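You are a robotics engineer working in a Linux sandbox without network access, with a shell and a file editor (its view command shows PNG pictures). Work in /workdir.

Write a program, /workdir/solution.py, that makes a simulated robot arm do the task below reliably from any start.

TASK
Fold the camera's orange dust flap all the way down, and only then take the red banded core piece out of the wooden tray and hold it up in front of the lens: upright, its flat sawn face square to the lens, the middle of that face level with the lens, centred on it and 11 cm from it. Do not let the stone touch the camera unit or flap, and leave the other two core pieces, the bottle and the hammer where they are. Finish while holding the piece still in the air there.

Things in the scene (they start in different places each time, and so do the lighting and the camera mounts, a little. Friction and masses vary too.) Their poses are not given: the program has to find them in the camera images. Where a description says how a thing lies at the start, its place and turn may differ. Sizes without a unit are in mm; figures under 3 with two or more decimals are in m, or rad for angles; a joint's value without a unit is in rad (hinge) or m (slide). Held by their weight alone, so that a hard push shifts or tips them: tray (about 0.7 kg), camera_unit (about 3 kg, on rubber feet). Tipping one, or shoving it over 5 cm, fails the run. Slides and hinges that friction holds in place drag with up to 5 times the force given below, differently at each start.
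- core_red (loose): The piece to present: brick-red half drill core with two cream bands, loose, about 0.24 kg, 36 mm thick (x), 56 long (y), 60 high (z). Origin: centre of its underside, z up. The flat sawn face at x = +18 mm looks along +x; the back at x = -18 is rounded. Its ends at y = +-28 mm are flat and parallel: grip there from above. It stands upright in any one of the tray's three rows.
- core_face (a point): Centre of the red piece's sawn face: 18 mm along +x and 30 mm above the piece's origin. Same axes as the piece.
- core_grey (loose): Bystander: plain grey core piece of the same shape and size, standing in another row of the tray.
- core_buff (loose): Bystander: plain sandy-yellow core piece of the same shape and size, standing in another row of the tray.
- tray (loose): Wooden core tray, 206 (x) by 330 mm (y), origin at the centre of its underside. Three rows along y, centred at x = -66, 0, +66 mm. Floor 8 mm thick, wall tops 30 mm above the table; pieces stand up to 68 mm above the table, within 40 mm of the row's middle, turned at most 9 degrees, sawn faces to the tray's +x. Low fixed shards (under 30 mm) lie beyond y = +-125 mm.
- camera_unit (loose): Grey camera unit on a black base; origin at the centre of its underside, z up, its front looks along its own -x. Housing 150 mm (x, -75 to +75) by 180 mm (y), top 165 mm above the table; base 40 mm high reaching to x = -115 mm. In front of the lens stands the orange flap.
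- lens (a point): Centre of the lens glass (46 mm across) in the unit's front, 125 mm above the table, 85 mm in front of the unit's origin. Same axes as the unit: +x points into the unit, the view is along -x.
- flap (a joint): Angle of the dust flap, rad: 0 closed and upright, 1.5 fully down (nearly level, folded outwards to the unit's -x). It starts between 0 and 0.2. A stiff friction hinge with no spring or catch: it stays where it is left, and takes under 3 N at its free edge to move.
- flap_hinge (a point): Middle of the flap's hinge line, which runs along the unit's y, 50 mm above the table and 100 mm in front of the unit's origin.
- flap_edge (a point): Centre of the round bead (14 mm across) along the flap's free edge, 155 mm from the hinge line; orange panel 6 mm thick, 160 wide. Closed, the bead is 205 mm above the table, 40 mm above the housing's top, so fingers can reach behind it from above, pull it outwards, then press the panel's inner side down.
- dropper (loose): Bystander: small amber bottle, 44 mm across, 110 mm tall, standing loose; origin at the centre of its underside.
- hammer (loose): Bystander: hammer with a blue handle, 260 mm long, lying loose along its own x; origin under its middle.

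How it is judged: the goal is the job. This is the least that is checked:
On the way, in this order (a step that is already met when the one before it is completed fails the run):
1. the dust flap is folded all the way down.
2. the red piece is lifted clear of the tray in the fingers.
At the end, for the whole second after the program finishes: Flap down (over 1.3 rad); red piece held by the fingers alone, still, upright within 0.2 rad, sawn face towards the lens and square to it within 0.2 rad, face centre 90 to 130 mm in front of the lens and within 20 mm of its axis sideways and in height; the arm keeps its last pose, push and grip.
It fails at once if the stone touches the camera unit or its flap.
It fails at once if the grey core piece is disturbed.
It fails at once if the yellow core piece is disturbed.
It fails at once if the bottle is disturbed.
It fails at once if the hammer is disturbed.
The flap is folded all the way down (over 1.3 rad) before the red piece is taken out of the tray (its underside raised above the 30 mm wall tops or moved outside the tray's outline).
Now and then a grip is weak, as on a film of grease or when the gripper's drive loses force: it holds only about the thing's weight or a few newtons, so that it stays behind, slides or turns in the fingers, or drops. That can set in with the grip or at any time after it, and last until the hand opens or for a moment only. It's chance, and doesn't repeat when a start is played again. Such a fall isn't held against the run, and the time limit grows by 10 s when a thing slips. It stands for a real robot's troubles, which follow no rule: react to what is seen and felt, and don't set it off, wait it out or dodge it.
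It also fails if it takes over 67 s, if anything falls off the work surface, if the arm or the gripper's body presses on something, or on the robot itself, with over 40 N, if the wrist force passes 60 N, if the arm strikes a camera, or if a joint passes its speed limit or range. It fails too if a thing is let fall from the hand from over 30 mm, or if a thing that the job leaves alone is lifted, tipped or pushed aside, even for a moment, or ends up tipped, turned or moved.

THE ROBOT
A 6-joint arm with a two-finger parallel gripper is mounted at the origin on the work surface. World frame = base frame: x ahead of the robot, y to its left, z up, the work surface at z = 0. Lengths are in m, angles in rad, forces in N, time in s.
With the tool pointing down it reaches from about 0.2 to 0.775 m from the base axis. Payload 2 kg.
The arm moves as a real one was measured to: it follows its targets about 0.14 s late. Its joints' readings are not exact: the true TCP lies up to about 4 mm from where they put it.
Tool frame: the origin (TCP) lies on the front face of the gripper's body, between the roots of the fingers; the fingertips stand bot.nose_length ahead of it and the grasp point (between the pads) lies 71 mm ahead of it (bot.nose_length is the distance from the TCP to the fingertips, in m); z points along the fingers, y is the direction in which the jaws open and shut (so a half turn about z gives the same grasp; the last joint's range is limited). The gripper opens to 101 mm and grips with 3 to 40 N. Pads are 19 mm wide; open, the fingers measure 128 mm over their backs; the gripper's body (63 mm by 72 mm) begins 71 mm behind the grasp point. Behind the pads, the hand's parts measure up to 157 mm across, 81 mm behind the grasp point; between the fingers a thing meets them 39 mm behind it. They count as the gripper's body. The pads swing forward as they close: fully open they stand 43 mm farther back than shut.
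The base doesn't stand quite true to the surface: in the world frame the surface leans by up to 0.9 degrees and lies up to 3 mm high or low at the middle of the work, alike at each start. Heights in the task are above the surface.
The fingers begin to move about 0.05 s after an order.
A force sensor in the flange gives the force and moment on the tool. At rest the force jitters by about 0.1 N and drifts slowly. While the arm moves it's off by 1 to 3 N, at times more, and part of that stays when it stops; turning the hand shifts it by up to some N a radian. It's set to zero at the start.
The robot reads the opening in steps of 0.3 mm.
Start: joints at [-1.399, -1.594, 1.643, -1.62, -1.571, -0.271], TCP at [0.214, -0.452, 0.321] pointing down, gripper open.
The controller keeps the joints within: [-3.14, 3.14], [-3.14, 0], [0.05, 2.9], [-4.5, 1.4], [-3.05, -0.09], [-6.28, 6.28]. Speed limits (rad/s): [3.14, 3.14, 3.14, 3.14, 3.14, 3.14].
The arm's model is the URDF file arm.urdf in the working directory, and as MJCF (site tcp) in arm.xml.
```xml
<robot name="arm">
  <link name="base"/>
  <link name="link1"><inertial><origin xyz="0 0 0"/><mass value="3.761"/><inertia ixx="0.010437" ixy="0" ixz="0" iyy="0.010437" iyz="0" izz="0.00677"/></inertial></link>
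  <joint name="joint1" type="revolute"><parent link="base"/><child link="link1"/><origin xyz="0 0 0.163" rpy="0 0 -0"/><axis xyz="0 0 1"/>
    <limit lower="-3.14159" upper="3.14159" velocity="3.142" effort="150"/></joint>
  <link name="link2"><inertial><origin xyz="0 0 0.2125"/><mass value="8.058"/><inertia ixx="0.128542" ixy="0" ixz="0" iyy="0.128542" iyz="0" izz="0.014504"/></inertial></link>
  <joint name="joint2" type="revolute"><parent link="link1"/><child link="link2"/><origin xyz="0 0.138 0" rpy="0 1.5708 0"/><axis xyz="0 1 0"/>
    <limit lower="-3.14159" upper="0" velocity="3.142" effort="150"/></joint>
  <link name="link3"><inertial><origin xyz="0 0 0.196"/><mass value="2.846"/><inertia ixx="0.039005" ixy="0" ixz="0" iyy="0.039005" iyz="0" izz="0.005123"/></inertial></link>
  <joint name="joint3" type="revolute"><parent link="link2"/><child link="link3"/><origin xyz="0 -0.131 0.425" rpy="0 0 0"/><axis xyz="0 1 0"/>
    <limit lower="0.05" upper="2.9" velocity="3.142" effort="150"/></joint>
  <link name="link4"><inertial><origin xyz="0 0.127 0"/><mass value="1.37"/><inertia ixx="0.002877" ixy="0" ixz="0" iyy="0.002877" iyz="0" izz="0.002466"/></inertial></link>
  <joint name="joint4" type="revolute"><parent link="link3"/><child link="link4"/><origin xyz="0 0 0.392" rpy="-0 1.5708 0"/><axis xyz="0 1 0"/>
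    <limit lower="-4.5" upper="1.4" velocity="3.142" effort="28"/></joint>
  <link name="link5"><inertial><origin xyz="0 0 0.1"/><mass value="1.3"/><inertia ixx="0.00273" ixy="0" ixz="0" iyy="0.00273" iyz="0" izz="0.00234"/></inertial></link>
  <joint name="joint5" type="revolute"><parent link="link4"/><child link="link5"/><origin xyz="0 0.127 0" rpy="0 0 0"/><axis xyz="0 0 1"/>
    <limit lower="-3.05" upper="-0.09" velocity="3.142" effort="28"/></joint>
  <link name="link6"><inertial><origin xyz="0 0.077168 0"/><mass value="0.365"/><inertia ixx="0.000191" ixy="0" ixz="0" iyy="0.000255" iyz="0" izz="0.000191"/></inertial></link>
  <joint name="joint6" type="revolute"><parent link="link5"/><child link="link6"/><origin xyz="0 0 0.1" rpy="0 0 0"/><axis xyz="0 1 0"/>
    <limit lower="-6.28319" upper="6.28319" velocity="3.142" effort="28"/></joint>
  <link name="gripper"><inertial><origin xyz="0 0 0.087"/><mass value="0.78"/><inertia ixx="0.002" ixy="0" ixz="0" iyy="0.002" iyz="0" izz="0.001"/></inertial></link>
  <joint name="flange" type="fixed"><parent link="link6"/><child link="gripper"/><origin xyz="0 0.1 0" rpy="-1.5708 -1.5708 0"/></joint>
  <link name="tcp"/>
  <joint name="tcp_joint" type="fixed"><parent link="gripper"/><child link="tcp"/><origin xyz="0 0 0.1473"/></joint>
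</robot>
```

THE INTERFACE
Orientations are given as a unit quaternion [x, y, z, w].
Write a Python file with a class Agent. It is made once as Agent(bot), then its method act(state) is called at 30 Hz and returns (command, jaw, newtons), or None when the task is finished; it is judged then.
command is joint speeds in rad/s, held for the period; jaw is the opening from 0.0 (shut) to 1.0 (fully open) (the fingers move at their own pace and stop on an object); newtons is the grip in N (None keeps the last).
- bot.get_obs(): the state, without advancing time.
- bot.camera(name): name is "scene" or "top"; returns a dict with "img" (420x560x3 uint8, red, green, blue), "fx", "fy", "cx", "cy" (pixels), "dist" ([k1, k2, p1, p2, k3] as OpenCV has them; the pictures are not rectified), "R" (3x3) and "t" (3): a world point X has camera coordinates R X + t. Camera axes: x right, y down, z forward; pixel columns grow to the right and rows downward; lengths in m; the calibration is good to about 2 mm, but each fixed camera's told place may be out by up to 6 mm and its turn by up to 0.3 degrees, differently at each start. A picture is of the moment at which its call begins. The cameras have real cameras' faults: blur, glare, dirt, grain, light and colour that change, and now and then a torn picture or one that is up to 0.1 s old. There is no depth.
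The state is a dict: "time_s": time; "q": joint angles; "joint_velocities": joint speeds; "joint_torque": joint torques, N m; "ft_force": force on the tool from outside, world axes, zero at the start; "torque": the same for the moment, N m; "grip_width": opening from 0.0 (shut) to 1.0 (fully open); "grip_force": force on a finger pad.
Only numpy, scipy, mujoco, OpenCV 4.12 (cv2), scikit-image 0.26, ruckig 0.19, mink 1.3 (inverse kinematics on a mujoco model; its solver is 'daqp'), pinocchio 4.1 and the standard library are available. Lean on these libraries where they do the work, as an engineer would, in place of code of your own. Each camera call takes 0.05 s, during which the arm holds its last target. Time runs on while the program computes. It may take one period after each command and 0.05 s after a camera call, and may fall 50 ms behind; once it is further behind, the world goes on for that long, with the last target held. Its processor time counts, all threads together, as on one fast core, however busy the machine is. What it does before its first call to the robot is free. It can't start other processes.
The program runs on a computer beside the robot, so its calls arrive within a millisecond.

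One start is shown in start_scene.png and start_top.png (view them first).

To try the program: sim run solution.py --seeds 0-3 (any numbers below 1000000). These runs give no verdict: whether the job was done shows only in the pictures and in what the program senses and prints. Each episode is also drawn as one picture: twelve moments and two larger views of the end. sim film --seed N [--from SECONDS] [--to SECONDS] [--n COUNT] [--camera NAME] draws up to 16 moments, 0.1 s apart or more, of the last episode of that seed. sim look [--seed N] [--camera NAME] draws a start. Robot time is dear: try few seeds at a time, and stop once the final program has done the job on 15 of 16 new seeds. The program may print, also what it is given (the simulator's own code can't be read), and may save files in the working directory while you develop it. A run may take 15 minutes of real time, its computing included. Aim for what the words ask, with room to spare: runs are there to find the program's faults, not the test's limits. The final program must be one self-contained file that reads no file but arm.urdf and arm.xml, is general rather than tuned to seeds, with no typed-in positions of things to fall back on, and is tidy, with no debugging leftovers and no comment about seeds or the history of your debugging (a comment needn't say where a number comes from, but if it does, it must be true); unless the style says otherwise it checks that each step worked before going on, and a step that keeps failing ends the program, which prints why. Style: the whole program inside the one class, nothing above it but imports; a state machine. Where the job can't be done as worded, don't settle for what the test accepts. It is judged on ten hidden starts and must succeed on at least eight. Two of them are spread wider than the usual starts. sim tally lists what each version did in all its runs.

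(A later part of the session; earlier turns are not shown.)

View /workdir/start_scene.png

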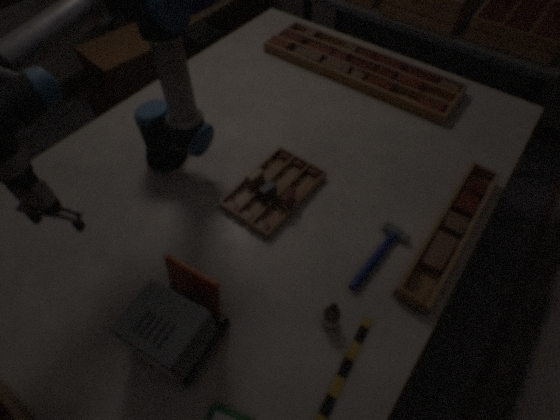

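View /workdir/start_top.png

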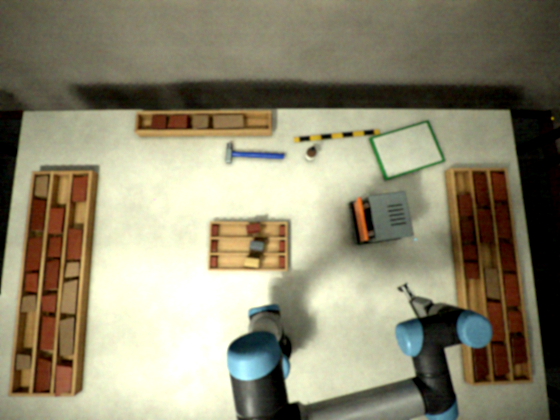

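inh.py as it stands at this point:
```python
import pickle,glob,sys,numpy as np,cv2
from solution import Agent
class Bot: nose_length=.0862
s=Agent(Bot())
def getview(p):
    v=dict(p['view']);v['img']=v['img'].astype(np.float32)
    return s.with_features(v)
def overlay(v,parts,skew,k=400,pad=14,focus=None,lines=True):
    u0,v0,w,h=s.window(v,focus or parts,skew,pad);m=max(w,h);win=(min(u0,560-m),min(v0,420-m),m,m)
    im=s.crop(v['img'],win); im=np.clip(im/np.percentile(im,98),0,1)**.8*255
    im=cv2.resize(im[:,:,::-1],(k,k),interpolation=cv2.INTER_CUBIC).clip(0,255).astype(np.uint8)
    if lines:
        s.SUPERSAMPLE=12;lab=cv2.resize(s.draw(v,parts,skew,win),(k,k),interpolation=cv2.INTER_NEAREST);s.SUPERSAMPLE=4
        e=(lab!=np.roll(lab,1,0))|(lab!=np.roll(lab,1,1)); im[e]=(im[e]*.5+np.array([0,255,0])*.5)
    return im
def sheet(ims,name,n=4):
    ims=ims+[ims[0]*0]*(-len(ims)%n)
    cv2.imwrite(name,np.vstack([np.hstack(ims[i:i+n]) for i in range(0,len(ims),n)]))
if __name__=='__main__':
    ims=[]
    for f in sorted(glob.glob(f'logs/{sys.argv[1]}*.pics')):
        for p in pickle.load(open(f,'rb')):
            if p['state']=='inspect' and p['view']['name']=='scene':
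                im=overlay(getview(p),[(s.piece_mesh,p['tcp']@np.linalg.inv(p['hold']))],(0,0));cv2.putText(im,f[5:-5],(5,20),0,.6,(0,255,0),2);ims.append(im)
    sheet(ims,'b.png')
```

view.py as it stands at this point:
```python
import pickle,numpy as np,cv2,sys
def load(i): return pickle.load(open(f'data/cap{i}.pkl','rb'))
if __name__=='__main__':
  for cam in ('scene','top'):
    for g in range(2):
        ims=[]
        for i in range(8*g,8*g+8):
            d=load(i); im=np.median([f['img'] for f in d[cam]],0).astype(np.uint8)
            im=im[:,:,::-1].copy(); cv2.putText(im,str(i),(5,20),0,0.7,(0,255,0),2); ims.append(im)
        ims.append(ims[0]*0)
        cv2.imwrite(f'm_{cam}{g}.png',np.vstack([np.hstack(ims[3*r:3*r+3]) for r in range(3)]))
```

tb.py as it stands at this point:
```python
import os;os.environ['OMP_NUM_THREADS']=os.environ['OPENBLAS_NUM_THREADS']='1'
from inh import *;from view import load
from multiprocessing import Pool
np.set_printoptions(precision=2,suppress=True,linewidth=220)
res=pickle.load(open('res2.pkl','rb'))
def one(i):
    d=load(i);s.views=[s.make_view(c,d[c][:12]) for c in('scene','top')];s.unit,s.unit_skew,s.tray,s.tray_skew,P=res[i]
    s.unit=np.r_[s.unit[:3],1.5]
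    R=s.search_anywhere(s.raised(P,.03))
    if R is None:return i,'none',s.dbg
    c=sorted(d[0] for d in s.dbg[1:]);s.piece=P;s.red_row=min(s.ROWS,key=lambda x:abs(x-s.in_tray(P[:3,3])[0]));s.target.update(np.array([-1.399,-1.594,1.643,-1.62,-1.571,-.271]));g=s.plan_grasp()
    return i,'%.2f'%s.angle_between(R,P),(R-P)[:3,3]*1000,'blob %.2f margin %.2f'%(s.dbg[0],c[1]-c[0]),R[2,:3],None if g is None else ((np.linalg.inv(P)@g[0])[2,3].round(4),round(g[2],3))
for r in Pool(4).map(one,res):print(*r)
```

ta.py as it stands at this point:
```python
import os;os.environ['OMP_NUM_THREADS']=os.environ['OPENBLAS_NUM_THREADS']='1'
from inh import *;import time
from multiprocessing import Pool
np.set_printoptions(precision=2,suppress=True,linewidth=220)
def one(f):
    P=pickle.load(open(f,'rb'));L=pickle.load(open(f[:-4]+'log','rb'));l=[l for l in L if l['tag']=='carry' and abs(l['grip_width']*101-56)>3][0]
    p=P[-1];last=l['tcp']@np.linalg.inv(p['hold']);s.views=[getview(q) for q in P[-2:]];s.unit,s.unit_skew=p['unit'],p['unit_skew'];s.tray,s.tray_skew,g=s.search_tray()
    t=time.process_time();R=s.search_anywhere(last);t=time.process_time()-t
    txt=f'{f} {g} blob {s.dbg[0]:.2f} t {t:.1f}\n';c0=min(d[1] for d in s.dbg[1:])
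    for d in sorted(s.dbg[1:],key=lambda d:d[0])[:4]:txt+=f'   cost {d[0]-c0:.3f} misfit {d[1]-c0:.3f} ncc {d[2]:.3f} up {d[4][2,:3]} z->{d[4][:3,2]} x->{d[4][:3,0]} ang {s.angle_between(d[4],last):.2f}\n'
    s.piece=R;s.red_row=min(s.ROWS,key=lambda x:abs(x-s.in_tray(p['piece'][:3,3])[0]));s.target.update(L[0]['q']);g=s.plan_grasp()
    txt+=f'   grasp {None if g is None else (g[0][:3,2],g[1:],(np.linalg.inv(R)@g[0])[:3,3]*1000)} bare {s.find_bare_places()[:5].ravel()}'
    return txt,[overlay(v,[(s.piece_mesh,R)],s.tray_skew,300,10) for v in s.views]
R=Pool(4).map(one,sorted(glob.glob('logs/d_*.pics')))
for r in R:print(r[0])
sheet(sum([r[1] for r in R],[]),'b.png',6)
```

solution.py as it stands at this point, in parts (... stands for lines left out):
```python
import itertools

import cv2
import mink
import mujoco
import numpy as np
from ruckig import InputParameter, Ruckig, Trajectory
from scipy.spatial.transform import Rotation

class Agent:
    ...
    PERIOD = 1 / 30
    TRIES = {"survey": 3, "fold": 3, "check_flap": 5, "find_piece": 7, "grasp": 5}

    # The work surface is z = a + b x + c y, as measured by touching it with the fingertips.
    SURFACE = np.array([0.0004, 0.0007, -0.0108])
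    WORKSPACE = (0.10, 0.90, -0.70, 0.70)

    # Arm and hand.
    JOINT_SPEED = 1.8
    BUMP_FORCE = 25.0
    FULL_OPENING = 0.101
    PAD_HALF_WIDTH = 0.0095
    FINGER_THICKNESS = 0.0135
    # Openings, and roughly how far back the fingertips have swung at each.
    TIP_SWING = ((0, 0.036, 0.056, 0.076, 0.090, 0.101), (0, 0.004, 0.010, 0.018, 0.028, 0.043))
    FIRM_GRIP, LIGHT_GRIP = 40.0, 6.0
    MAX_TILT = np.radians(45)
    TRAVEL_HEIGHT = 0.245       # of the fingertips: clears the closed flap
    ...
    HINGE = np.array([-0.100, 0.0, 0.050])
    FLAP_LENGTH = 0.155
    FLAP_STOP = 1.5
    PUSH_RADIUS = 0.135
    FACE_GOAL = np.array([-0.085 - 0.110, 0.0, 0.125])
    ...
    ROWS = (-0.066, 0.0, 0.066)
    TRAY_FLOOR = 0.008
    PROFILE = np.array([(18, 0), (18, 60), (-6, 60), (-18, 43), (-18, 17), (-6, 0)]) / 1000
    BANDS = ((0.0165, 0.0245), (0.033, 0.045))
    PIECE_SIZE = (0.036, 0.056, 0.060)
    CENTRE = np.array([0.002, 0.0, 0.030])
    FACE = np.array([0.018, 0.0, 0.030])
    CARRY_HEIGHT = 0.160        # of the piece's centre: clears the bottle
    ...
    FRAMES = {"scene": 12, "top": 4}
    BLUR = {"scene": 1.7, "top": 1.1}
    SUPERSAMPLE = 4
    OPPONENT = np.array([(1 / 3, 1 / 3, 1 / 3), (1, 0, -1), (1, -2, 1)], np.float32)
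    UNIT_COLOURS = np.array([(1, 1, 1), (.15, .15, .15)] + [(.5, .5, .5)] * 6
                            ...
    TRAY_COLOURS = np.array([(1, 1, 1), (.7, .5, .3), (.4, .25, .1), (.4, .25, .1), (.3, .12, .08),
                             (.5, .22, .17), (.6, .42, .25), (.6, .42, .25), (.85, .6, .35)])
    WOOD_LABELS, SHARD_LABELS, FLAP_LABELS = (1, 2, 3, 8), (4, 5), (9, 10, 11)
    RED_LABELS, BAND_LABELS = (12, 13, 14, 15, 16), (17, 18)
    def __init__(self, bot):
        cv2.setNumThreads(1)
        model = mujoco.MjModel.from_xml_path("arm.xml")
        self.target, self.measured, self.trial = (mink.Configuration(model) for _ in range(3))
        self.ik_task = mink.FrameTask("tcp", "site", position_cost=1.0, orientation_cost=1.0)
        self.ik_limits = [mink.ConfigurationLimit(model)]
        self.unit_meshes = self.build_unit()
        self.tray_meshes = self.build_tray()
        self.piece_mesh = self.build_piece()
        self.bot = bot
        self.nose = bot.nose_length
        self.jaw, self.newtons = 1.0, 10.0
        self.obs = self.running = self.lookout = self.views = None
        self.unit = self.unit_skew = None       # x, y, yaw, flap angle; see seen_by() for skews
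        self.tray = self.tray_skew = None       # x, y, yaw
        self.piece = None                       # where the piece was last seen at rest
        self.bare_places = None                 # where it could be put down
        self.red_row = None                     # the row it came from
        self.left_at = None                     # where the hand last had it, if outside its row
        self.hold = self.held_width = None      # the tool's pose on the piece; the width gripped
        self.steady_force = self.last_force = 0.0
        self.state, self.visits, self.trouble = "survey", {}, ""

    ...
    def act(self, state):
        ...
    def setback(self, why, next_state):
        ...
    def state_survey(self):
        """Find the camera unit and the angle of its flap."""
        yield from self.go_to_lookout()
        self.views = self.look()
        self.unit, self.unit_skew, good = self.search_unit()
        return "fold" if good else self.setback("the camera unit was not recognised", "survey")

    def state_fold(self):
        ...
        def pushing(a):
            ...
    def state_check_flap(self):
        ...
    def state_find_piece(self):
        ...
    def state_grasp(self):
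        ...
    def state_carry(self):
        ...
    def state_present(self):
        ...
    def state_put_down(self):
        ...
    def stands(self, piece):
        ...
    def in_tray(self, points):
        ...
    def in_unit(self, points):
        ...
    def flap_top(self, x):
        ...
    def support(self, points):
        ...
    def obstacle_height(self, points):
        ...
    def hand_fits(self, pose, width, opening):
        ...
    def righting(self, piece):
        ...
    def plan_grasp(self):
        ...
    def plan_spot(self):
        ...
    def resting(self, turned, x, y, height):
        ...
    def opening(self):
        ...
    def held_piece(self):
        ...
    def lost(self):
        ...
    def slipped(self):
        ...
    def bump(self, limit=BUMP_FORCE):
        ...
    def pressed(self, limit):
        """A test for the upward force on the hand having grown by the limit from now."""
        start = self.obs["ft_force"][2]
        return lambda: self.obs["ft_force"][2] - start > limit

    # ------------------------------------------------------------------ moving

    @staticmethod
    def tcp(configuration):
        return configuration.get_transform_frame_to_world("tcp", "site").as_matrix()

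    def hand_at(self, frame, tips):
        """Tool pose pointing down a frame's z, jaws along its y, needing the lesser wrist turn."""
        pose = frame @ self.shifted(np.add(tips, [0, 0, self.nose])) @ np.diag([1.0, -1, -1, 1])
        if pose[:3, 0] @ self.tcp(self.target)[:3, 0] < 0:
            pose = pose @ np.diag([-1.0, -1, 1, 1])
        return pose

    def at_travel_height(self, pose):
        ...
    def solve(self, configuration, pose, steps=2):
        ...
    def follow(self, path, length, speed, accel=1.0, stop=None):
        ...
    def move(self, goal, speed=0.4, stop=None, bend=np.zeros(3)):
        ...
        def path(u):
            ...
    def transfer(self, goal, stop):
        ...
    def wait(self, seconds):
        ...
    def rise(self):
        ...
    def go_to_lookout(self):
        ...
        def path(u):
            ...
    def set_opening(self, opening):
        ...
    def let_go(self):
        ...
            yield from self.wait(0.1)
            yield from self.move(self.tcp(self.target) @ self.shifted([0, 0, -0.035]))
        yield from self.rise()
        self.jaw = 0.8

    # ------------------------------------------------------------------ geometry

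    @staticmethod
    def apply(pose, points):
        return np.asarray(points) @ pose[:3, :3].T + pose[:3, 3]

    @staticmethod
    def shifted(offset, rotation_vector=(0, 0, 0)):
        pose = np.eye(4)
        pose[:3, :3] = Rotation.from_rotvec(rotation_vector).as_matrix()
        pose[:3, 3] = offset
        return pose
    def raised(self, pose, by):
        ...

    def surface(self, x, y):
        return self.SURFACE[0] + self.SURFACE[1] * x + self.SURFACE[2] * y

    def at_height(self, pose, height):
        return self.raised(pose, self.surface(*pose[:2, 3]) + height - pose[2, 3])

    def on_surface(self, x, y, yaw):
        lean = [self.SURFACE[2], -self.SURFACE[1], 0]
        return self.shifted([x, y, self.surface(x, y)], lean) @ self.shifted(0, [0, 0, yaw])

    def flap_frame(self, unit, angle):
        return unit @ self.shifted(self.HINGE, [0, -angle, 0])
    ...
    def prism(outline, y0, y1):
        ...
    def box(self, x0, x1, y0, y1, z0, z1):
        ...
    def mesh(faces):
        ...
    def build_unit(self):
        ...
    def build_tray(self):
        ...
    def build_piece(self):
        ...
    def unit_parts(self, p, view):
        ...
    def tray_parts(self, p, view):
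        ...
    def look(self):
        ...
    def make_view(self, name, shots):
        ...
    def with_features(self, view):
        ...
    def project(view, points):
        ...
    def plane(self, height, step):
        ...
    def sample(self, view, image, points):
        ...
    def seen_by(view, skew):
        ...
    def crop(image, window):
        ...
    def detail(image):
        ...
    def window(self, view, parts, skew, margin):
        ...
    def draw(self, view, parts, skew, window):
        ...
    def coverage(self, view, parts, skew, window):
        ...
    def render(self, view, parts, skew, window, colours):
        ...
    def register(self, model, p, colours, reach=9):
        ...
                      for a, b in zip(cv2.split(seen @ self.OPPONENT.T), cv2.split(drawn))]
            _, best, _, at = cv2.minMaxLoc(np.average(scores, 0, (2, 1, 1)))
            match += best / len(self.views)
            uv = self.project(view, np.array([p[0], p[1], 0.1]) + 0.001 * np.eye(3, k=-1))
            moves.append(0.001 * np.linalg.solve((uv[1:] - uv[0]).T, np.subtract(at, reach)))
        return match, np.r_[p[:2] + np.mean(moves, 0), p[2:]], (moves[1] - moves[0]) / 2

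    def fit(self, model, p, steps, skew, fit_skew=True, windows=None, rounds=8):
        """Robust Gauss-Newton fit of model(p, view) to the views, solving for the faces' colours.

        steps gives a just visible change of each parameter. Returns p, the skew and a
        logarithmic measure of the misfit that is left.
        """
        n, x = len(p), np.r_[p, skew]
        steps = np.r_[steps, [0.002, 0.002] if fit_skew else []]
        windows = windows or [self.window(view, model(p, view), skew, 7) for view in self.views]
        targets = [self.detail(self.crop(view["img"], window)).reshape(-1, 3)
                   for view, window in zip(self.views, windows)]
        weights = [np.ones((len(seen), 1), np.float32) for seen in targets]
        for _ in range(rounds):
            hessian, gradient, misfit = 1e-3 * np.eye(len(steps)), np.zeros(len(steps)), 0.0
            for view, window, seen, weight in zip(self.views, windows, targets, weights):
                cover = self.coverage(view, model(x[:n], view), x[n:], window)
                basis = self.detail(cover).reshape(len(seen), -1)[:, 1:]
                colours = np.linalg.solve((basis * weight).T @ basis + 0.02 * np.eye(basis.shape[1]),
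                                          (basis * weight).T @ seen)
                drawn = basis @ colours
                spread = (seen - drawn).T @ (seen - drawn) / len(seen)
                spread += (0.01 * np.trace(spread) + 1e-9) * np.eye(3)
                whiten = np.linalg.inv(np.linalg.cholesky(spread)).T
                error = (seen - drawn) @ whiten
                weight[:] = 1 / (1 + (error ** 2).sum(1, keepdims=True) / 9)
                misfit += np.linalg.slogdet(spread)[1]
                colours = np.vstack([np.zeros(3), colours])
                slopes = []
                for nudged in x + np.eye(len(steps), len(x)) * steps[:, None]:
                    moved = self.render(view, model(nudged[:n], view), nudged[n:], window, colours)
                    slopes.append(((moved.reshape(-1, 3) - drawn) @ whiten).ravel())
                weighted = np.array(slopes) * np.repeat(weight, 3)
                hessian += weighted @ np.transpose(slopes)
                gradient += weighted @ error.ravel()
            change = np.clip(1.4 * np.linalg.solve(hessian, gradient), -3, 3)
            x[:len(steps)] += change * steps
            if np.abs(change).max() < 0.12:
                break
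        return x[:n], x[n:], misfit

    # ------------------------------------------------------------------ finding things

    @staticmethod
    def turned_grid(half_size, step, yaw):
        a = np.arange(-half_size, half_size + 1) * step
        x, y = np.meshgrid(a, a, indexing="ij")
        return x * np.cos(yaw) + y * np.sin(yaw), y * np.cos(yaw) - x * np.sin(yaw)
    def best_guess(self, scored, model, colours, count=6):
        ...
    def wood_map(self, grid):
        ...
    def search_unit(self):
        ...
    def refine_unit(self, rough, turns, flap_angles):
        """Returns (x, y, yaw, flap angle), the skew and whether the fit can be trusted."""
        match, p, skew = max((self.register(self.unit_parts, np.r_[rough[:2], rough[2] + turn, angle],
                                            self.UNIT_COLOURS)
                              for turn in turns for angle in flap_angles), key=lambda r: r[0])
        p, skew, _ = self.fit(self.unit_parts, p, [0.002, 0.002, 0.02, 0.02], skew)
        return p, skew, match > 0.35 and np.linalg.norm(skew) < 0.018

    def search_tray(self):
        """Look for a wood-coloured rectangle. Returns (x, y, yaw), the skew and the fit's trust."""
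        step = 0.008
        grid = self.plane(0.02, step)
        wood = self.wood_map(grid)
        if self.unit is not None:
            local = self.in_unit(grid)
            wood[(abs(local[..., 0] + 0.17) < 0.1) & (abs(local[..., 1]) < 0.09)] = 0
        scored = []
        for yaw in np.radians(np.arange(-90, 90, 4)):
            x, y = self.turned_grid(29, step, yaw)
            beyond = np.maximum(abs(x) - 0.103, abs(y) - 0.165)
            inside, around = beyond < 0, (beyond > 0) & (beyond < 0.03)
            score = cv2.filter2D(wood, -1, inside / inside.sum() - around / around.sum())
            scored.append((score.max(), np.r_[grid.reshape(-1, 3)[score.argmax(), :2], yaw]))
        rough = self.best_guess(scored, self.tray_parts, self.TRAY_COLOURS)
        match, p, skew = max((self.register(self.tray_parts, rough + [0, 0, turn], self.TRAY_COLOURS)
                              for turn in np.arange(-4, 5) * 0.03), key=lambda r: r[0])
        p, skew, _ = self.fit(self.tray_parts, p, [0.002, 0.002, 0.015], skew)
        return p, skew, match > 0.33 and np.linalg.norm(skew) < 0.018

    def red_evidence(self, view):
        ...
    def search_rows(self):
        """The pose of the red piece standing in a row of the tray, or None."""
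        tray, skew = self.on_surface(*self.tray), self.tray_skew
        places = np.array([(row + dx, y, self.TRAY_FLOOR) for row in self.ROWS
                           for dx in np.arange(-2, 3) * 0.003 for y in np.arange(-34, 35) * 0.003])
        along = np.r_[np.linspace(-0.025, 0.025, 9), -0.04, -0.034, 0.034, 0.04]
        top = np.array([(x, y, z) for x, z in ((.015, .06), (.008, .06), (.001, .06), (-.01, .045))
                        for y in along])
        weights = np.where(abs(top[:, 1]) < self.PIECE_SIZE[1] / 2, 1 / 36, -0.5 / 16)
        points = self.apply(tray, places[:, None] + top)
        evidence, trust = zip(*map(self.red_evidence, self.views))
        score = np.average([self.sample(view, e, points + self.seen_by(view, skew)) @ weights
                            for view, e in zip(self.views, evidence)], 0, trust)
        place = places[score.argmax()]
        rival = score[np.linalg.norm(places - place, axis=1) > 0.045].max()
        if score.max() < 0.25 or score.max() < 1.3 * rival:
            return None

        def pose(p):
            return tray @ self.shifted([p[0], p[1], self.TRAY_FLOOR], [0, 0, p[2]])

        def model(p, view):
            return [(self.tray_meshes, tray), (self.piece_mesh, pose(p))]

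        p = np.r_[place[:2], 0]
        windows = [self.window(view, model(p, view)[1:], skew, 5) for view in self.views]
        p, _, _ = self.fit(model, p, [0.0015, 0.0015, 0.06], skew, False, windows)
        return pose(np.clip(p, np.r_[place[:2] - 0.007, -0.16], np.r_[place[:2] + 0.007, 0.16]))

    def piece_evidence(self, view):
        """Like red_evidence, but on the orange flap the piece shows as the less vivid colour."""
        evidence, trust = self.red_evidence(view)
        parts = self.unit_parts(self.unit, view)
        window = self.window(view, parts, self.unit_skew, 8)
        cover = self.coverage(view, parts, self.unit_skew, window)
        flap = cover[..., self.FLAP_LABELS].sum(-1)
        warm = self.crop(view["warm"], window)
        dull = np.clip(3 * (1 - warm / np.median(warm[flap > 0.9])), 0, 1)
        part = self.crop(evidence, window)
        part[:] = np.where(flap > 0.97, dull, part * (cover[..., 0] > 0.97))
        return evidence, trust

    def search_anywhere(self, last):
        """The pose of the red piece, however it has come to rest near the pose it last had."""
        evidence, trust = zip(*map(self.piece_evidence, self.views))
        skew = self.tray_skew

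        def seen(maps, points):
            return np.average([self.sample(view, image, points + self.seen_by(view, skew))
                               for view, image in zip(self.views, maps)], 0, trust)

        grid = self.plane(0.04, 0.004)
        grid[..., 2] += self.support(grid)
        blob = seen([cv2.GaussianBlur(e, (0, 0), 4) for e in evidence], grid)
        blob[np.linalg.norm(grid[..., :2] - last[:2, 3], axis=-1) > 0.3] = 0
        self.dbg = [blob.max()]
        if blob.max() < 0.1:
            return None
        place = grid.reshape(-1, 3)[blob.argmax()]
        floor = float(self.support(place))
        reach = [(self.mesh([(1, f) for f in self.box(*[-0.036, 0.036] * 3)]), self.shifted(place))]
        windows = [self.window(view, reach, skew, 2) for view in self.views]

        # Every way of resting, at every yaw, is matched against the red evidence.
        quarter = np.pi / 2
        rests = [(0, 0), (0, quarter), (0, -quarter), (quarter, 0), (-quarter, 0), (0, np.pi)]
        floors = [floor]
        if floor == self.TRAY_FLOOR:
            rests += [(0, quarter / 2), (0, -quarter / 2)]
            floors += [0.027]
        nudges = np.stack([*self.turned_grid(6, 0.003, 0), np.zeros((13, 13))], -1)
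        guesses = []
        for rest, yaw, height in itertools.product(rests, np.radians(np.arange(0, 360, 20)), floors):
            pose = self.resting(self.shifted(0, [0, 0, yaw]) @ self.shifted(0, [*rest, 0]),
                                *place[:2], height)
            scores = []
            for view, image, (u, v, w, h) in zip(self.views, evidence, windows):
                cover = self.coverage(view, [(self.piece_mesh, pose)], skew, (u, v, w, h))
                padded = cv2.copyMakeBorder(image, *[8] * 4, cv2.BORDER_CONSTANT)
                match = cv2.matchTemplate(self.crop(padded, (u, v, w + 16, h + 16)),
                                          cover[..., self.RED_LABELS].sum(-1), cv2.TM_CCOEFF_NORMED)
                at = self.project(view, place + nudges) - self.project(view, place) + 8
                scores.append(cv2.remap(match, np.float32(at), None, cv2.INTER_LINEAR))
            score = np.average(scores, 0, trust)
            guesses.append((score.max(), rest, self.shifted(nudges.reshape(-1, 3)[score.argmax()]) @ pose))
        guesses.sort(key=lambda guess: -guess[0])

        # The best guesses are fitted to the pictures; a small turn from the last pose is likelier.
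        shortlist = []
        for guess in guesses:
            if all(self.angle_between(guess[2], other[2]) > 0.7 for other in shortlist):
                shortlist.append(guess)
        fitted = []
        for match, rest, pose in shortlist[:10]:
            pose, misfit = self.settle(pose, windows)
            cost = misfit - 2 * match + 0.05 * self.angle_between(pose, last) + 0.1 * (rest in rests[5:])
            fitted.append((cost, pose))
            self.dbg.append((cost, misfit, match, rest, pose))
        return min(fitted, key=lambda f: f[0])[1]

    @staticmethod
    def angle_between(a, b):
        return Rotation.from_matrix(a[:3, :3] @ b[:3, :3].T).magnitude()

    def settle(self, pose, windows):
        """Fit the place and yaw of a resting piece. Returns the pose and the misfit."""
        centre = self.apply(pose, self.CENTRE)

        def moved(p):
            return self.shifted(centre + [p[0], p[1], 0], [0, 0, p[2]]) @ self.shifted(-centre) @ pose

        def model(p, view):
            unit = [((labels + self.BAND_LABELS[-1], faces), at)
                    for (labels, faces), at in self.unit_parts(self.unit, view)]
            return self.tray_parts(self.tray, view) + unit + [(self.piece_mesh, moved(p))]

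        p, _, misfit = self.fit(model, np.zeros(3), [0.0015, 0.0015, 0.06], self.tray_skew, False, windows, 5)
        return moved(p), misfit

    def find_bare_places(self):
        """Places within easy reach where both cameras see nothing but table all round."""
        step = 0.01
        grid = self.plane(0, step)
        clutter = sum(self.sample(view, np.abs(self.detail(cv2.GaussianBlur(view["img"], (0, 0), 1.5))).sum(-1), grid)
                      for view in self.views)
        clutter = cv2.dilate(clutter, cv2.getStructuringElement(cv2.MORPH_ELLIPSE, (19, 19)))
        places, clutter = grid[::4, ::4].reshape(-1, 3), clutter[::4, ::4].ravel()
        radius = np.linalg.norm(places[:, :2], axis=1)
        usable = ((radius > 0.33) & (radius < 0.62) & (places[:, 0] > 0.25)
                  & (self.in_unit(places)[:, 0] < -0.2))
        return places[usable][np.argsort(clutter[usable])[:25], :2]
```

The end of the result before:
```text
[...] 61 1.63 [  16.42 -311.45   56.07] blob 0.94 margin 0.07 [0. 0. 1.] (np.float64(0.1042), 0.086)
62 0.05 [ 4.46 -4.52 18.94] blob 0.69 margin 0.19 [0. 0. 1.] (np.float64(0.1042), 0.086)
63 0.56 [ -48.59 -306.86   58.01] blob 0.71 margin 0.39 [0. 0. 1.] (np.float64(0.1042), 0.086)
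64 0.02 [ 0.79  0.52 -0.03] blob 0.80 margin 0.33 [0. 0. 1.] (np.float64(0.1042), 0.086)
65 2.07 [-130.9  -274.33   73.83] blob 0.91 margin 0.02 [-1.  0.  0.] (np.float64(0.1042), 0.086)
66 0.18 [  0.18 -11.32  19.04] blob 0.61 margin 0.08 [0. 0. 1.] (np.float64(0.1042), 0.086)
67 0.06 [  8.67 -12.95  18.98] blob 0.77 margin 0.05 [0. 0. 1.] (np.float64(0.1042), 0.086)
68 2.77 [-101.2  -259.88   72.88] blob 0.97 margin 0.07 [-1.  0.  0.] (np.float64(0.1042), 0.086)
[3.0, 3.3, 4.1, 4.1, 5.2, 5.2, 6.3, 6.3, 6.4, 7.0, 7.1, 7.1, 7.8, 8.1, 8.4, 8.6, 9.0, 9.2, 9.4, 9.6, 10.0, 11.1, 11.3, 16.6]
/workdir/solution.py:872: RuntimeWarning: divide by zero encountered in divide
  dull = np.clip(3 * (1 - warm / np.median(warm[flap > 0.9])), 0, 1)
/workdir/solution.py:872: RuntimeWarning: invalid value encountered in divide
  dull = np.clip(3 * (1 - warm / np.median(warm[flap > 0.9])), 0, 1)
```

```bash
cd /workdir; python - <<'E'
s=open('solution.py').read()
def rep(a,b,n=1):
    global s
    assert a in s,a
    s=s.replace(a,b)
rep('''        rests = [(0, 0), (0, quarter), (0, -quarter), (quarter, 0), (-quarter, 0), (0, np.pi)]
        floors = [floor]
        if floor == self.TRAY_FLOOR:
            rests += [(0, quarter / 2), (0, -quarter / 2)]
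            floors += [0.027]
''','''        lying = [(0, quarter), (0, -quarter), (quarter, 0), (-quarter, 0)]
        rests = [(turn, floor) for turn in [(0, 0), (0, np.pi)] + lying]
        if floor == self.TRAY_FLOOR:    # or leaning on a wall, or lying on top of the walls
            rests += [((0, quarter / 2), floor), ((0, -quarter / 2), floor)]
            rests += [(turn, 0.027) for turn in lying]
''')
rep('''for rest, yaw, height in itertools.product(rests, np.radians(np.arange(0, 360, 20)), floors):''','''for (rest, height), yaw in itertools.product(rests, np.radians(np.arange(0, 360, 20))):''')
rep(" + 0.1 * (rest in rests[5:])","")
rep("warm / np.median(warm[flap > 0.9])","warm / max(np.median(warm[flap > 0.9]), 0.1)")
open('solution.py','w').write(s)
E
cat > tb.py <<'E'
import os;os.environ['OMP_NUM_THREADS']=os.environ['OPENBLAS_NUM_THREADS']='1'
from inh import *;from view import load
from multiprocessing import Pool
np.set_printoptions(precision=2,suppress=True,linewidth=220)
res=pickle.load(open('res2.pkl','rb'))
def one(i):
    d=load(i);s.views=[s.make_view(c,d[c][:12]) for c in('scene','top')];s.unit,s.unit_skew,s.tray,s.tray_skew,P=res[i]
    s.support=lambda p:np.where((abs(s.in_tray(p))[...,:2]<[.103,.165]).all(-1),.008,0)
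    s.flap_top=lambda x:0*x+.06
    pe=type(s).piece_evidence
    def f(v):
        e,t=s.red_evidence(v);parts=s.unit_parts(s.unit,v);w=s.window(v,parts,s.unit_skew,8);s.crop(e,w)[:]*=s.coverage(v,parts,s.unit_skew,w)[...,0]>.99;return e,t
    s.piece_evidence=f
    R=s.search_anywhere(s.raised(P,.03))
    return i,R,P,s.dbg
for i,R,P,dbg in Pool(4).map(one,res):
    if s.angle_between(R,P)>.25 or np.linalg.norm((R-P)[:3,3])>.006:
        ok=[d for d in dbg[1:] if s.angle_between(d[4],P)<.3];b=min(dbg[1:],key=lambda d:d[0])
        print(i,'%.2f'%s.angle_between(R,P),(R-P)[:3,3]*1000,R[2,:3],'right-best: cost,misfit,ncc',np.array(ok[0][:3])-b[:3] if ok else None)
E
python tb.py; python ta.py | grep cost | cut -c1-70 | awk 'NR%4==1||NR%4==2||NR%4==3'
```

```text
1 1.67 [ 2.13 31.93 12.75] [-0.71  0.    0.71] right-best: cost,misfit,ncc [0.22 0.42 0.06]
2 1.57 [-24.95  -4.98  36.97] [-1.  0.  0.] right-best: cost,misfit,ncc [ 0.06  0.12 -0.01]
4 0.79 [-17.31  -0.62  12.69] [-0.71  0.    0.71] right-best: cost,misfit,ncc [0.91 1.02 0.04]
8 0.79 [-15.61   0.11  12.71] [-0.71  0.    0.71] right-best: cost,misfit,ncc [0.14 0.43 0.13]
10 3.13 [ 1.72  2.04 -0.  ] [0. 0. 1.] right-best: cost,misfit,ncc [0.15 0.33 0.01]
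21 0.79 [-15.92  -2.9   12.68] [-0.71  0.    0.71] right-best: cost,misfit,ncc [0.11 0.23 0.04]
34 3.12 [20.6   3.38 12.68] [-0.71  0.    0.71] right-best: cost,misfit,ncc None
36 0.80 [-18.52   0.83  12.68] [-0.71  0.    0.71] right-best: cost,misfit,ncc [0.75 0.8  0.  ]
38 3.13 [ 0.76  1.51 59.99] [-0.  0. -1.] right-best: cost,misfit,ncc [ 0.02  0.17 -0.  ]
49 0.80 [-32.66  -1.78  12.7 ] [-0.71  0.    0.71] right-best: cost,misfit,ncc [0.15 0.2  0.  ]
54 3.13 [-0.24  1.19 59.97] [-0.  0. -1.] right-best: cost,misfit,ncc [ 0.01  0.16 -0.  ]
59 3.09 [38.08 -7.79 12.74] [-0.71  0.    0.71] right-best: cost,misfit,ncc [0.69 0.96 0.06]
61 3.13 [-0.84  1.49 59.91] [-0.  0. -1.] right-best: cost,misfit,ncc None
   cost -1.397 misfit 0.000 ncc 0.738 up [1. 0. 0.] z->[-0.35  0.94  0
   cost -0.598 misfit 0.639 ncc 0.693 up [1. 0. 0.] z->[ 0.34 -0.94  0
   cost 0.524 misfit 1.425 ncc 0.524 up [-1.  0.  0.] z->[-0.32  0.95 
   cost -1.282 misfit 0.000 ncc 0.681 up [ 0. -1.  0.] z->[-0.1  1.   
   cost -0.685 misfit 0.597 ncc 0.681 up [0. 1. 0.] z->[ 0.13 -0.99  0
   cost -0.135 misfit 0.856 ncc 0.569 up [0. 1. 0.] z->[-0.09  1.    0
   cost -1.747 misfit 0.000 ncc 0.885 up [0. 0. 1.] z->[0. 0. 1.] x->[
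   cost -1.529 misfit 0.087 ncc 0.886 up [-0.  0. -1.] z->[-0.  0. -1.
   cost -0.754 misfit 0.882 ncc 0.885 up [0. 0. 1.] z->[0. 0. 1.] x->[
   cost -1.681 misfit 0.000 ncc 0.880 up [-1.  0.  0.] z->[ 0.14 -0.99
   cost -1.608 misfit 0.000 ncc 0.881 up [-1.  0.  0.] z->[-0.15  0.99
   cost -1.371 misfit 0.344 ncc 0.909 up [-1.  0.  0.] z->[0.99 0.15 0
   cost -1.576 misfit 0.000 ncc 0.858 up [0. 1. 0.] z->[0.67 0.74 0.  
   cost -0.216 misfit 1.327 ncc 0.842 up [ 0. -1.  0.] z->[-0.67 -0.74
   cost 2.672 misfit 4.055 ncc 0.759 up [0. 0. 1.] z->[0. 0. 1.] x->[-
   cost -1.812 misfit 0.000 ncc 0.907 up [0. 0. 1.] z->[0. 0. 1.] x->[
   cost -1.600 misfit 0.066 ncc 0.911 up [-0.  0. -1.] z->[-0.  0. -1.
   cost -1.301 misfit 0.308 ncc 0.883 up [-0.  0. -1.] z->[ 0. -0. -1.
   cost -1.517 misfit 0.000 ncc 0.798 up [0. 1. 0.] z->[-0.86 -0.51  0
   cost -0.713 misfit 0.764 ncc 0.777 up [ 0. -1.  0.] z->[0.86 0.51 0
   cost 2.441 misfit 3.601 ncc 0.656 up [ 0. -1.  0.] z->[-0.86 -0.51 
   cost -1.766 misfit 0.036 ncc 0.905 up [0. 0. 1.] z->[0. 0. 1.] x->[
   cost -1.668 misfit 0.000 ncc 0.913 up [-0.  0. -1.] z->[-0.  0. -1.
   cost -0.385 misfit 1.210 ncc 0.874 up [0. 0. 1.] z->[0. 0. 1.] x->[
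```

```bash
cd /workdir; cat > tc.py <<'E'
import os;os.environ['OMP_NUM_THREADS']=os.environ['OPENBLAS_NUM_THREADS']='1'
from inh import *;from view import load
from multiprocessing import Pool
import solution
res=pickle.load(open('res2.pkl','rb'))
A=solution.Agent
def extra(pose,windows):
    V,M=s.views,s.piece_mesh
    s.views=[dict(v,img=cv2.merge([v['red'],v['warm'],v['red']*0])) for v in V]
    s.piece_mesh=(np.where(M[0]<17,12,17),M[1])
    r=A.settle(s,pose,windows)[1];s.views,s.piece_mesh=V,M;return r
def run(last,truth):
    X=[]
    def settle(pose,w): r=A.settle(s,pose,w);X.append(extra(pose,w));return r
    s.settle=settle;R=s.search_anywhere(last);truth=R if truth is None else truth
    return np.array([(d[1],x,d[2],s.angle_between(d[4],last),abs(abs(d[3][1])-np.pi/4)<.01,d[3][1]>3,s.angle_between(d[4],truth)<.35) for d,x in zip(s.dbg[1:],X)],float)
def one(i):
    d=load(i);s.views=[s.make_view(c,d[c][:12]) for c in('scene','top')];s.unit,s.unit_skew,s.tray,s.tray_skew,P=res[i]
    s.support=lambda p:np.where((abs(s.in_tray(p))[...,:2]<[.103,.165]).all(-1),.008,0)
    def f(v):
        e,t=s.red_evidence(v);parts=s.unit_parts(s.unit,v);w=s.window(v,parts,s.unit_skew,8);s.crop(e,w)[:]*=s.coverage(v,parts,s.unit_skew,w)[...,0]>.99;return e,t
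    s.piece_evidence=f
    return run(s.raised(P,.03),P)
def two(a):
    f,k=a;P=pickle.load(open(f,'rb'));L=pickle.load(open(f[:-4]+'log','rb'));l=[l for l in L if l['tag'] in('carry','put_down') and abs(l['grip_width']*101-56)>3][0]
    p=P[k+1];last=l['tcp']@np.linalg.inv(p['hold']);s.views=[getview(q) for q in P[k:k+2]];s.unit,s.unit_skew=p['unit'],p['unit_skew'];s.tray,s.tray_skew,g=s.search_tray()
    return run(last,None)
R=Pool(4).map(one,res);F=sorted(glob.glob('logs/[de]_*.pics'));D=Pool(4).map(two,[(f,4) for f in F])
pickle.dump((R,D,F),open('tc.pkl','wb'))
E
python tc.py; python - <<'E'
import pickle,numpy as np,itertools
R,D,F=pickle.load(open('tc.pkl','rb'))
def marg(r,w):
    c=r[:,:6]@w;ok=r[:,6]>0
    return c[~ok].min()-c[ok].min() if ok.any() else -9
for a,b in((1,0),(0,1),(.3,1),(.6,1),(1,1)):
  for n in(2,5):
    w=np.array([a,b,-n,.1,.2,.3]);m=np.array([marg(r,w) for r in R]);print(a,b,n,(m<0).sum(),np.sort(m)[:7].round(2),np.round([marg(r,w) for r in D],2))
E
```

```text
1 0 2 5 [-9.   -9.   -0.67 -0.51 -0.45  0.01  0.02] [ 0.87  0.6   0.65  0.15  1.36  0.67  0.8   0.55  0.03 -0.14  0.15  3.16]
1 0 5 6 [-9.   -9.   -0.56 -0.5  -0.25 -0.    0.05] [ 1.    0.6   0.65  0.14  1.41  0.65  0.87  0.52  0.    0.01 -0.03  3.66]
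0 1 2 2 [-9.   -9.    0.01  0.02  0.05  0.28  0.39] [ 0.56  0.61  0.33 -0.44  0.93  0.68  0.77  0.56  0.1  -1.74 -0.16  1.59]
0 1 5 3 [-9.   -9.   -0.09  0.02  0.13  0.32  0.36] [ 0.69  0.6   0.33 -0.53  0.98  0.66  0.84  0.54  0.1  -1.58 -0.44  1.9 ]
0.3 1 2 2 [-9.   -9.    0.03  0.06  0.27  0.34  0.35] [ 0.75  0.79  0.59 -0.34  1.32  0.7   1.    0.55  0.11 -1.72  0.08  2.57]
0.3 1 5 3 [-9.   -9.   -0.05  0.12  0.27  0.32  0.38] [ 0.88  0.78  0.59 -0.42  1.37  0.68  1.06  0.53  0.11 -1.56 -0.2   2.88]
0.6 1 2 2 [-9.   -9.    0.02  0.11  0.31  0.38  0.4 ] [ 0.94  0.96  0.79 -0.23  1.72  0.72  1.23  0.54  0.12 -1.69  0.26  3.55]
0.6 1 5 3 [-9.   -9.   -0.    0.11  0.28  0.38  0.38] [ 1.07  0.96  0.78 -0.32  1.77  0.7   1.29  0.52  0.12 -1.54 -0.01  3.86]
1 1 2 2 [-9.   -9.    0.01  0.17  0.25  0.29  0.38] [ 1.19  1.2   0.82 -0.09  2.25  0.74  1.54  0.52  0.13 -1.66  0.39  4.85]
1 1 5 2 [-9.   -9.    0.06  0.09  0.23  0.29  0.37] [ 1.33  1.2   0.82 -0.18  2.3   0.73  1.6   0.5   0.13 -1.5   0.15  5.16]
```

```bash
cd /workdir; python - <<'E'
s=open('solution.py').read()
a=s.index("    def search_anywhere(self, last):");b=s.index("    def find_bare_places")
s=s[:a]+'''    def search_anywhere(self, last):
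        """The pose of the red piece, however it has come to rest near the pose it last had."""
        evidence, trust = zip(*map(self.piece_evidence, self.views))
        grid = self.plane(0.04, 0.004)
        grid[..., 2] += self.support(grid)
        blob = np.average([self.sample(view, cv2.GaussianBlur(image, (0, 0), 4),
                                       grid + self.seen_by(view, self.tray_skew))
                           for view, image in zip(self.views, evidence)], 0, trust)
        blob[np.linalg.norm(grid[..., :2] - last[:2, 3], axis=-1) > 0.3] = 0
        if blob.max() < 0.1:
            return None
        place = grid.reshape(-1, 3)[blob.argmax()]
        cube = [(self.mesh([(1, f) for f in self.box(*[-0.036, 0.036] * 3)]), self.shifted(place))]
        windows = [self.window(view, cube, self.tray_skew, 2) for view in self.views]

        guesses = []
        for pose, oddness in self.resting_poses(place):
            match, pose = self.match_red(pose, windows, evidence, trust)
            guesses.append((oddness + 0.1 * self.angle_between(pose, last) - 2 * match, pose))
        shortlist = []
        for cost, pose in sorted(guesses, key=lambda guess: guess[0]):
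            if len(shortlist) < 10 and all(self.angle_between(pose, p) > 0.7 for _, p in shortlist):
                shortlist.append((cost, pose))

        # Pictures of colour alone are fitted too, since shadows do not show in them.
        hues = [dict(view, img=cv2.merge([view["red"], view["warm"], 0 * view["red"]]))
                for view in self.views]
        labels, faces = self.piece_mesh
        two_tone = (np.where(np.isin(labels, self.RED_LABELS), labels.min(), labels.max()), faces)
        fitted = []
        for cost, pose in shortlist:
            pose, misfit = self.settle(self.views, self.piece_mesh, pose, windows)
            if self.support(place) <= self.TRAY_FLOOR:
                misfit += self.settle(hues, two_tone, pose, windows)[1]
            fitted.append((cost + misfit, pose))
        return min(fitted, key=lambda f: f[0])[1]

    def resting_poses(self, place):
        """The poses in which the piece could rest at a place, each with a cost for being unusual."""
        floor, quarter = float(self.support(place)), np.pi / 2
        lying = [(0, quarter), (0, -quarter), (quarter, 0), (-quarter, 0)]
        rests = [((0, 0), floor, 0.0), ((0, np.pi), floor, 0.3)] + [(t, floor, 0.0) for t in lying]
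        if floor == self.TRAY_FLOOR:    # it may lean on a wall or lie on top of the walls
            rests += [((0, lean), floor, 0.2) for lean in (quarter / 2, -quarter / 2)]
            rests += [(turn, 0.027, 0.0) for turn in lying]
        return [(self.resting(self.shifted(0, [0, 0, yaw]) @ self.shifted(0, [*turn, 0]),
                              *place[:2], height), oddness)
                for turn, height, oddness in rests for yaw in np.radians(np.arange(0, 360, 20))]

    def match_red(self, pose, windows, evidence, trust, reach=8):
        """Slide the piece's red parts over the evidence. Returns the best match and its pose."""
        nudges = np.stack([*self.turned_grid(6, 0.003, 0), np.zeros((13, 13))], -1)
        scores = []
        for view, image, (u, v, w, h) in zip(self.views, evidence, windows):
            cover = self.coverage(view, [(self.piece_mesh, pose)], self.tray_skew, (u, v, w, h))
            padded = cv2.copyMakeBorder(image, *[reach] * 4, cv2.BORDER_CONSTANT)
            match = cv2.matchTemplate(self.crop(padded, (u, v, w + 2 * reach, h + 2 * reach)),
                                      cover[..., self.RED_LABELS].sum(-1), cv2.TM_CCOEFF_NORMED)
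            at = self.project(view, pose[:3, 3] + nudges) - self.project(view, pose[:3, 3]) + reach
            scores.append(cv2.remap(match, np.float32(at), None, cv2.INTER_LINEAR))
        score = np.average(scores, 0, trust)
        return score.max(), self.shifted(nudges.reshape(-1, 3)[score.argmax()]) @ pose

    def settle(self, views, mesh, pose, windows):
        """Fit the place and yaw of a resting piece. Returns the pose and the misfit."""
        centre = self.apply(pose, self.CENTRE)

        def moved(p):
            return self.shifted(centre + [p[0], p[1], 0], [0, 0, p[2]]) @ self.shifted(-centre) @ pose

        def model(p, view):
            unit = [((labels + max(self.BAND_LABELS), faces), at)
                    for (labels, faces), at in self.unit_parts(self.unit, view)]
            return self.tray_parts(self.tray, view) + unit + [(mesh, moved(p))]

        p, _, misfit = self.fit(views, model, np.zeros(3), [0.0015, 0.0015, 0.06],
                                self.tray_skew, windows, rounds=4)
        return moved(p), misfit

'''+s[b:]
def rep(a,b,n=1):
    global s
    assert a in s,a
    s=s.replace(a,b)
rep("import itertools\n\n","")
rep("def fit(self, model, p, steps, skew, fit_skew=True, windows=None, rounds=8):","def fit(self, views, model, p, steps, skew, windows=None, rounds=8):")
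a=s.index("    def fit(");b=s.index("    # ------------------------------------------------------------------ finding things")
s=s[:a]+s[a:b].replace("self.views","views").replace("[0.002, 0.002] if fit_skew else []","[] if windows else [0.002, 0.002]").replace('''steps gives a just visible change of each parameter. Returns p, the skew and a
        logarithmic measure of the misfit that is left.''','''steps gives a just visible change of each parameter. The skew is fitted too, unless the
        fit is confined to given windows. Returns p, the skew and the log of the remaining misfit.''')+s[b:]
rep("self.fit(self.unit_parts","self.fit(self.views, self.unit_parts")
rep("self.fit(self.tray_parts","self.fit(self.views, self.tray_parts")
rep("self.fit(model, p, [0.0015, 0.0015, 0.06], skew, False, windows)","self.fit(self.views, model, p, [0.0015, 0.0015, 0.06], skew, windows)")
rep('''    def on_surface(self''','''    @staticmethod
    def angle_between(a, b):
        return Rotation.from_matrix(a[:3, :3] @ b[:3, :3].T).magnitude()

    def on_surface(self''')
rep("BUMP_FORCE = 25.0","BUMP_FORCE = 30.0")
open('solution.py','w').write(s)
t=open('tb.py').read();t=t[:t.index("    return i,R,P,s.dbg")]+'''    return i,R,P
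for i,R,P in Pool(4).map(one,res):
    if s.angle_between(R,P)>.2 or np.linalg.norm((R-P)[:3,3])>.006: print(i,'%.2f'%s.angle_between(R,P),(R-P)[:3,3]*1000,R[2,:3])
''';open('tb.py','w').write(t)
t=open('ta.py').read();a=t.index("    txt=f'{f}");b=t.index("    s.piece=R");t=t[:a]+"    txt=f'{f} {t:.1f} up {R[2,:3]} z {R[:3,2]}'\n"+t[b:]
t=t.replace("logs/d_*","logs/[de]_*").replace("p=P[-1]","p=P[5]").replace("P[-2:]","P[4:6]").replace("l['tag']=='carry'","l['tag'] in('carry','put_down')").replace(" bare {s.find_bare_places()[:5].ravel()}","");open('ta.py','w').write(t)
E
python tb.py; python ta.py
```

```text
logs/d_399381.pics 0.5 up [1. 0. 0.] z [-0.35  0.94  0.  ]   grasp (array([ 0.25, -0.66, -0.71]), (0.056, 0.086), array([51.64,  0.  , 79.64]))
logs/d_421486.pics 0.6 up [ 0. -1.  0.] z [-0.12  0.99  0.  ]   grasp (array([ 0.08, -0.7 , -0.71]), (0.036, 0.066), array([  2.  , -53.88,  83.88]))
logs/d_434442.pics 0.5 up [0. 0. 1.] z [0. 0. 1.]   grasp (array([ 0.,  0., -1.]), (0.056, 0.086), array([  2. ,   0. , 104.2]))
logs/d_531298.pics 0.4 up [-1.  0.  0.] z [ 0.14 -0.99  0.  ]   grasp (array([ 0.,  0., -1.]), (0.056, 0.086), array([-68.2,   0. ,  30. ]))
logs/d_535459.pics 0.5 up [0. 1. 0.] z [0.67 0.74 0.  ]   grasp (array([-0.47, -0.52, -0.71]), (0.036, 0.05399999999999999), array([ 2.  , 53.88, 83.88]))
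logs/d_538470.pics 0.6 up [0. 0. 1.] z [0. 0. 1.]   grasp (array([ 0.,  0., -1.]), (0.056, 0.086), array([  2. ,   0. , 104.2]))
logs/d_560333.pics 0.5 up [0. 1. 0.] z [-0.86 -0.51  0.  ]   grasp (array([ 0.61,  0.36, -0.71]), (0.036, 0.066), array([ 2.  , 53.88, 83.88]))
logs/d_595403.pics 0.5 up [0. 0. 1.] z [0. 0. 1.]   grasp (array([ 0.,  0., -1.]), (0.056, 0.086), array([  2. ,   0. , 112.2]))
logs/e_399381.pics 0.4 up [0. 0. 1.] z [0. 0. 1.]   grasp (array([ 0.,  0., -1.]), (0.056, 0.086), array([  2. ,   0. , 104.2]))
logs/e_421486.pics 0.6 up [1. 0. 0.] z [-1.    0.03  0.  ]   grasp (array([ 0.71, -0.02, -0.71]), (0.056, 0.086), array([62.95, -0.  , 90.95]))
logs/e_531298.pics 0.6 up [0. 1. 0.] z [ 1.   -0.05  0.  ]   grasp None
logs/e_560333.pics 0.6 up [0.71 0.   0.71] z [-0.7   0.1   0.71]   grasp (array([ 0.38, -0.05, -0.92]), (0.056, 0.086), array([ 33.46,  -0.  , 105.94]))
```

View /workdir/b.png

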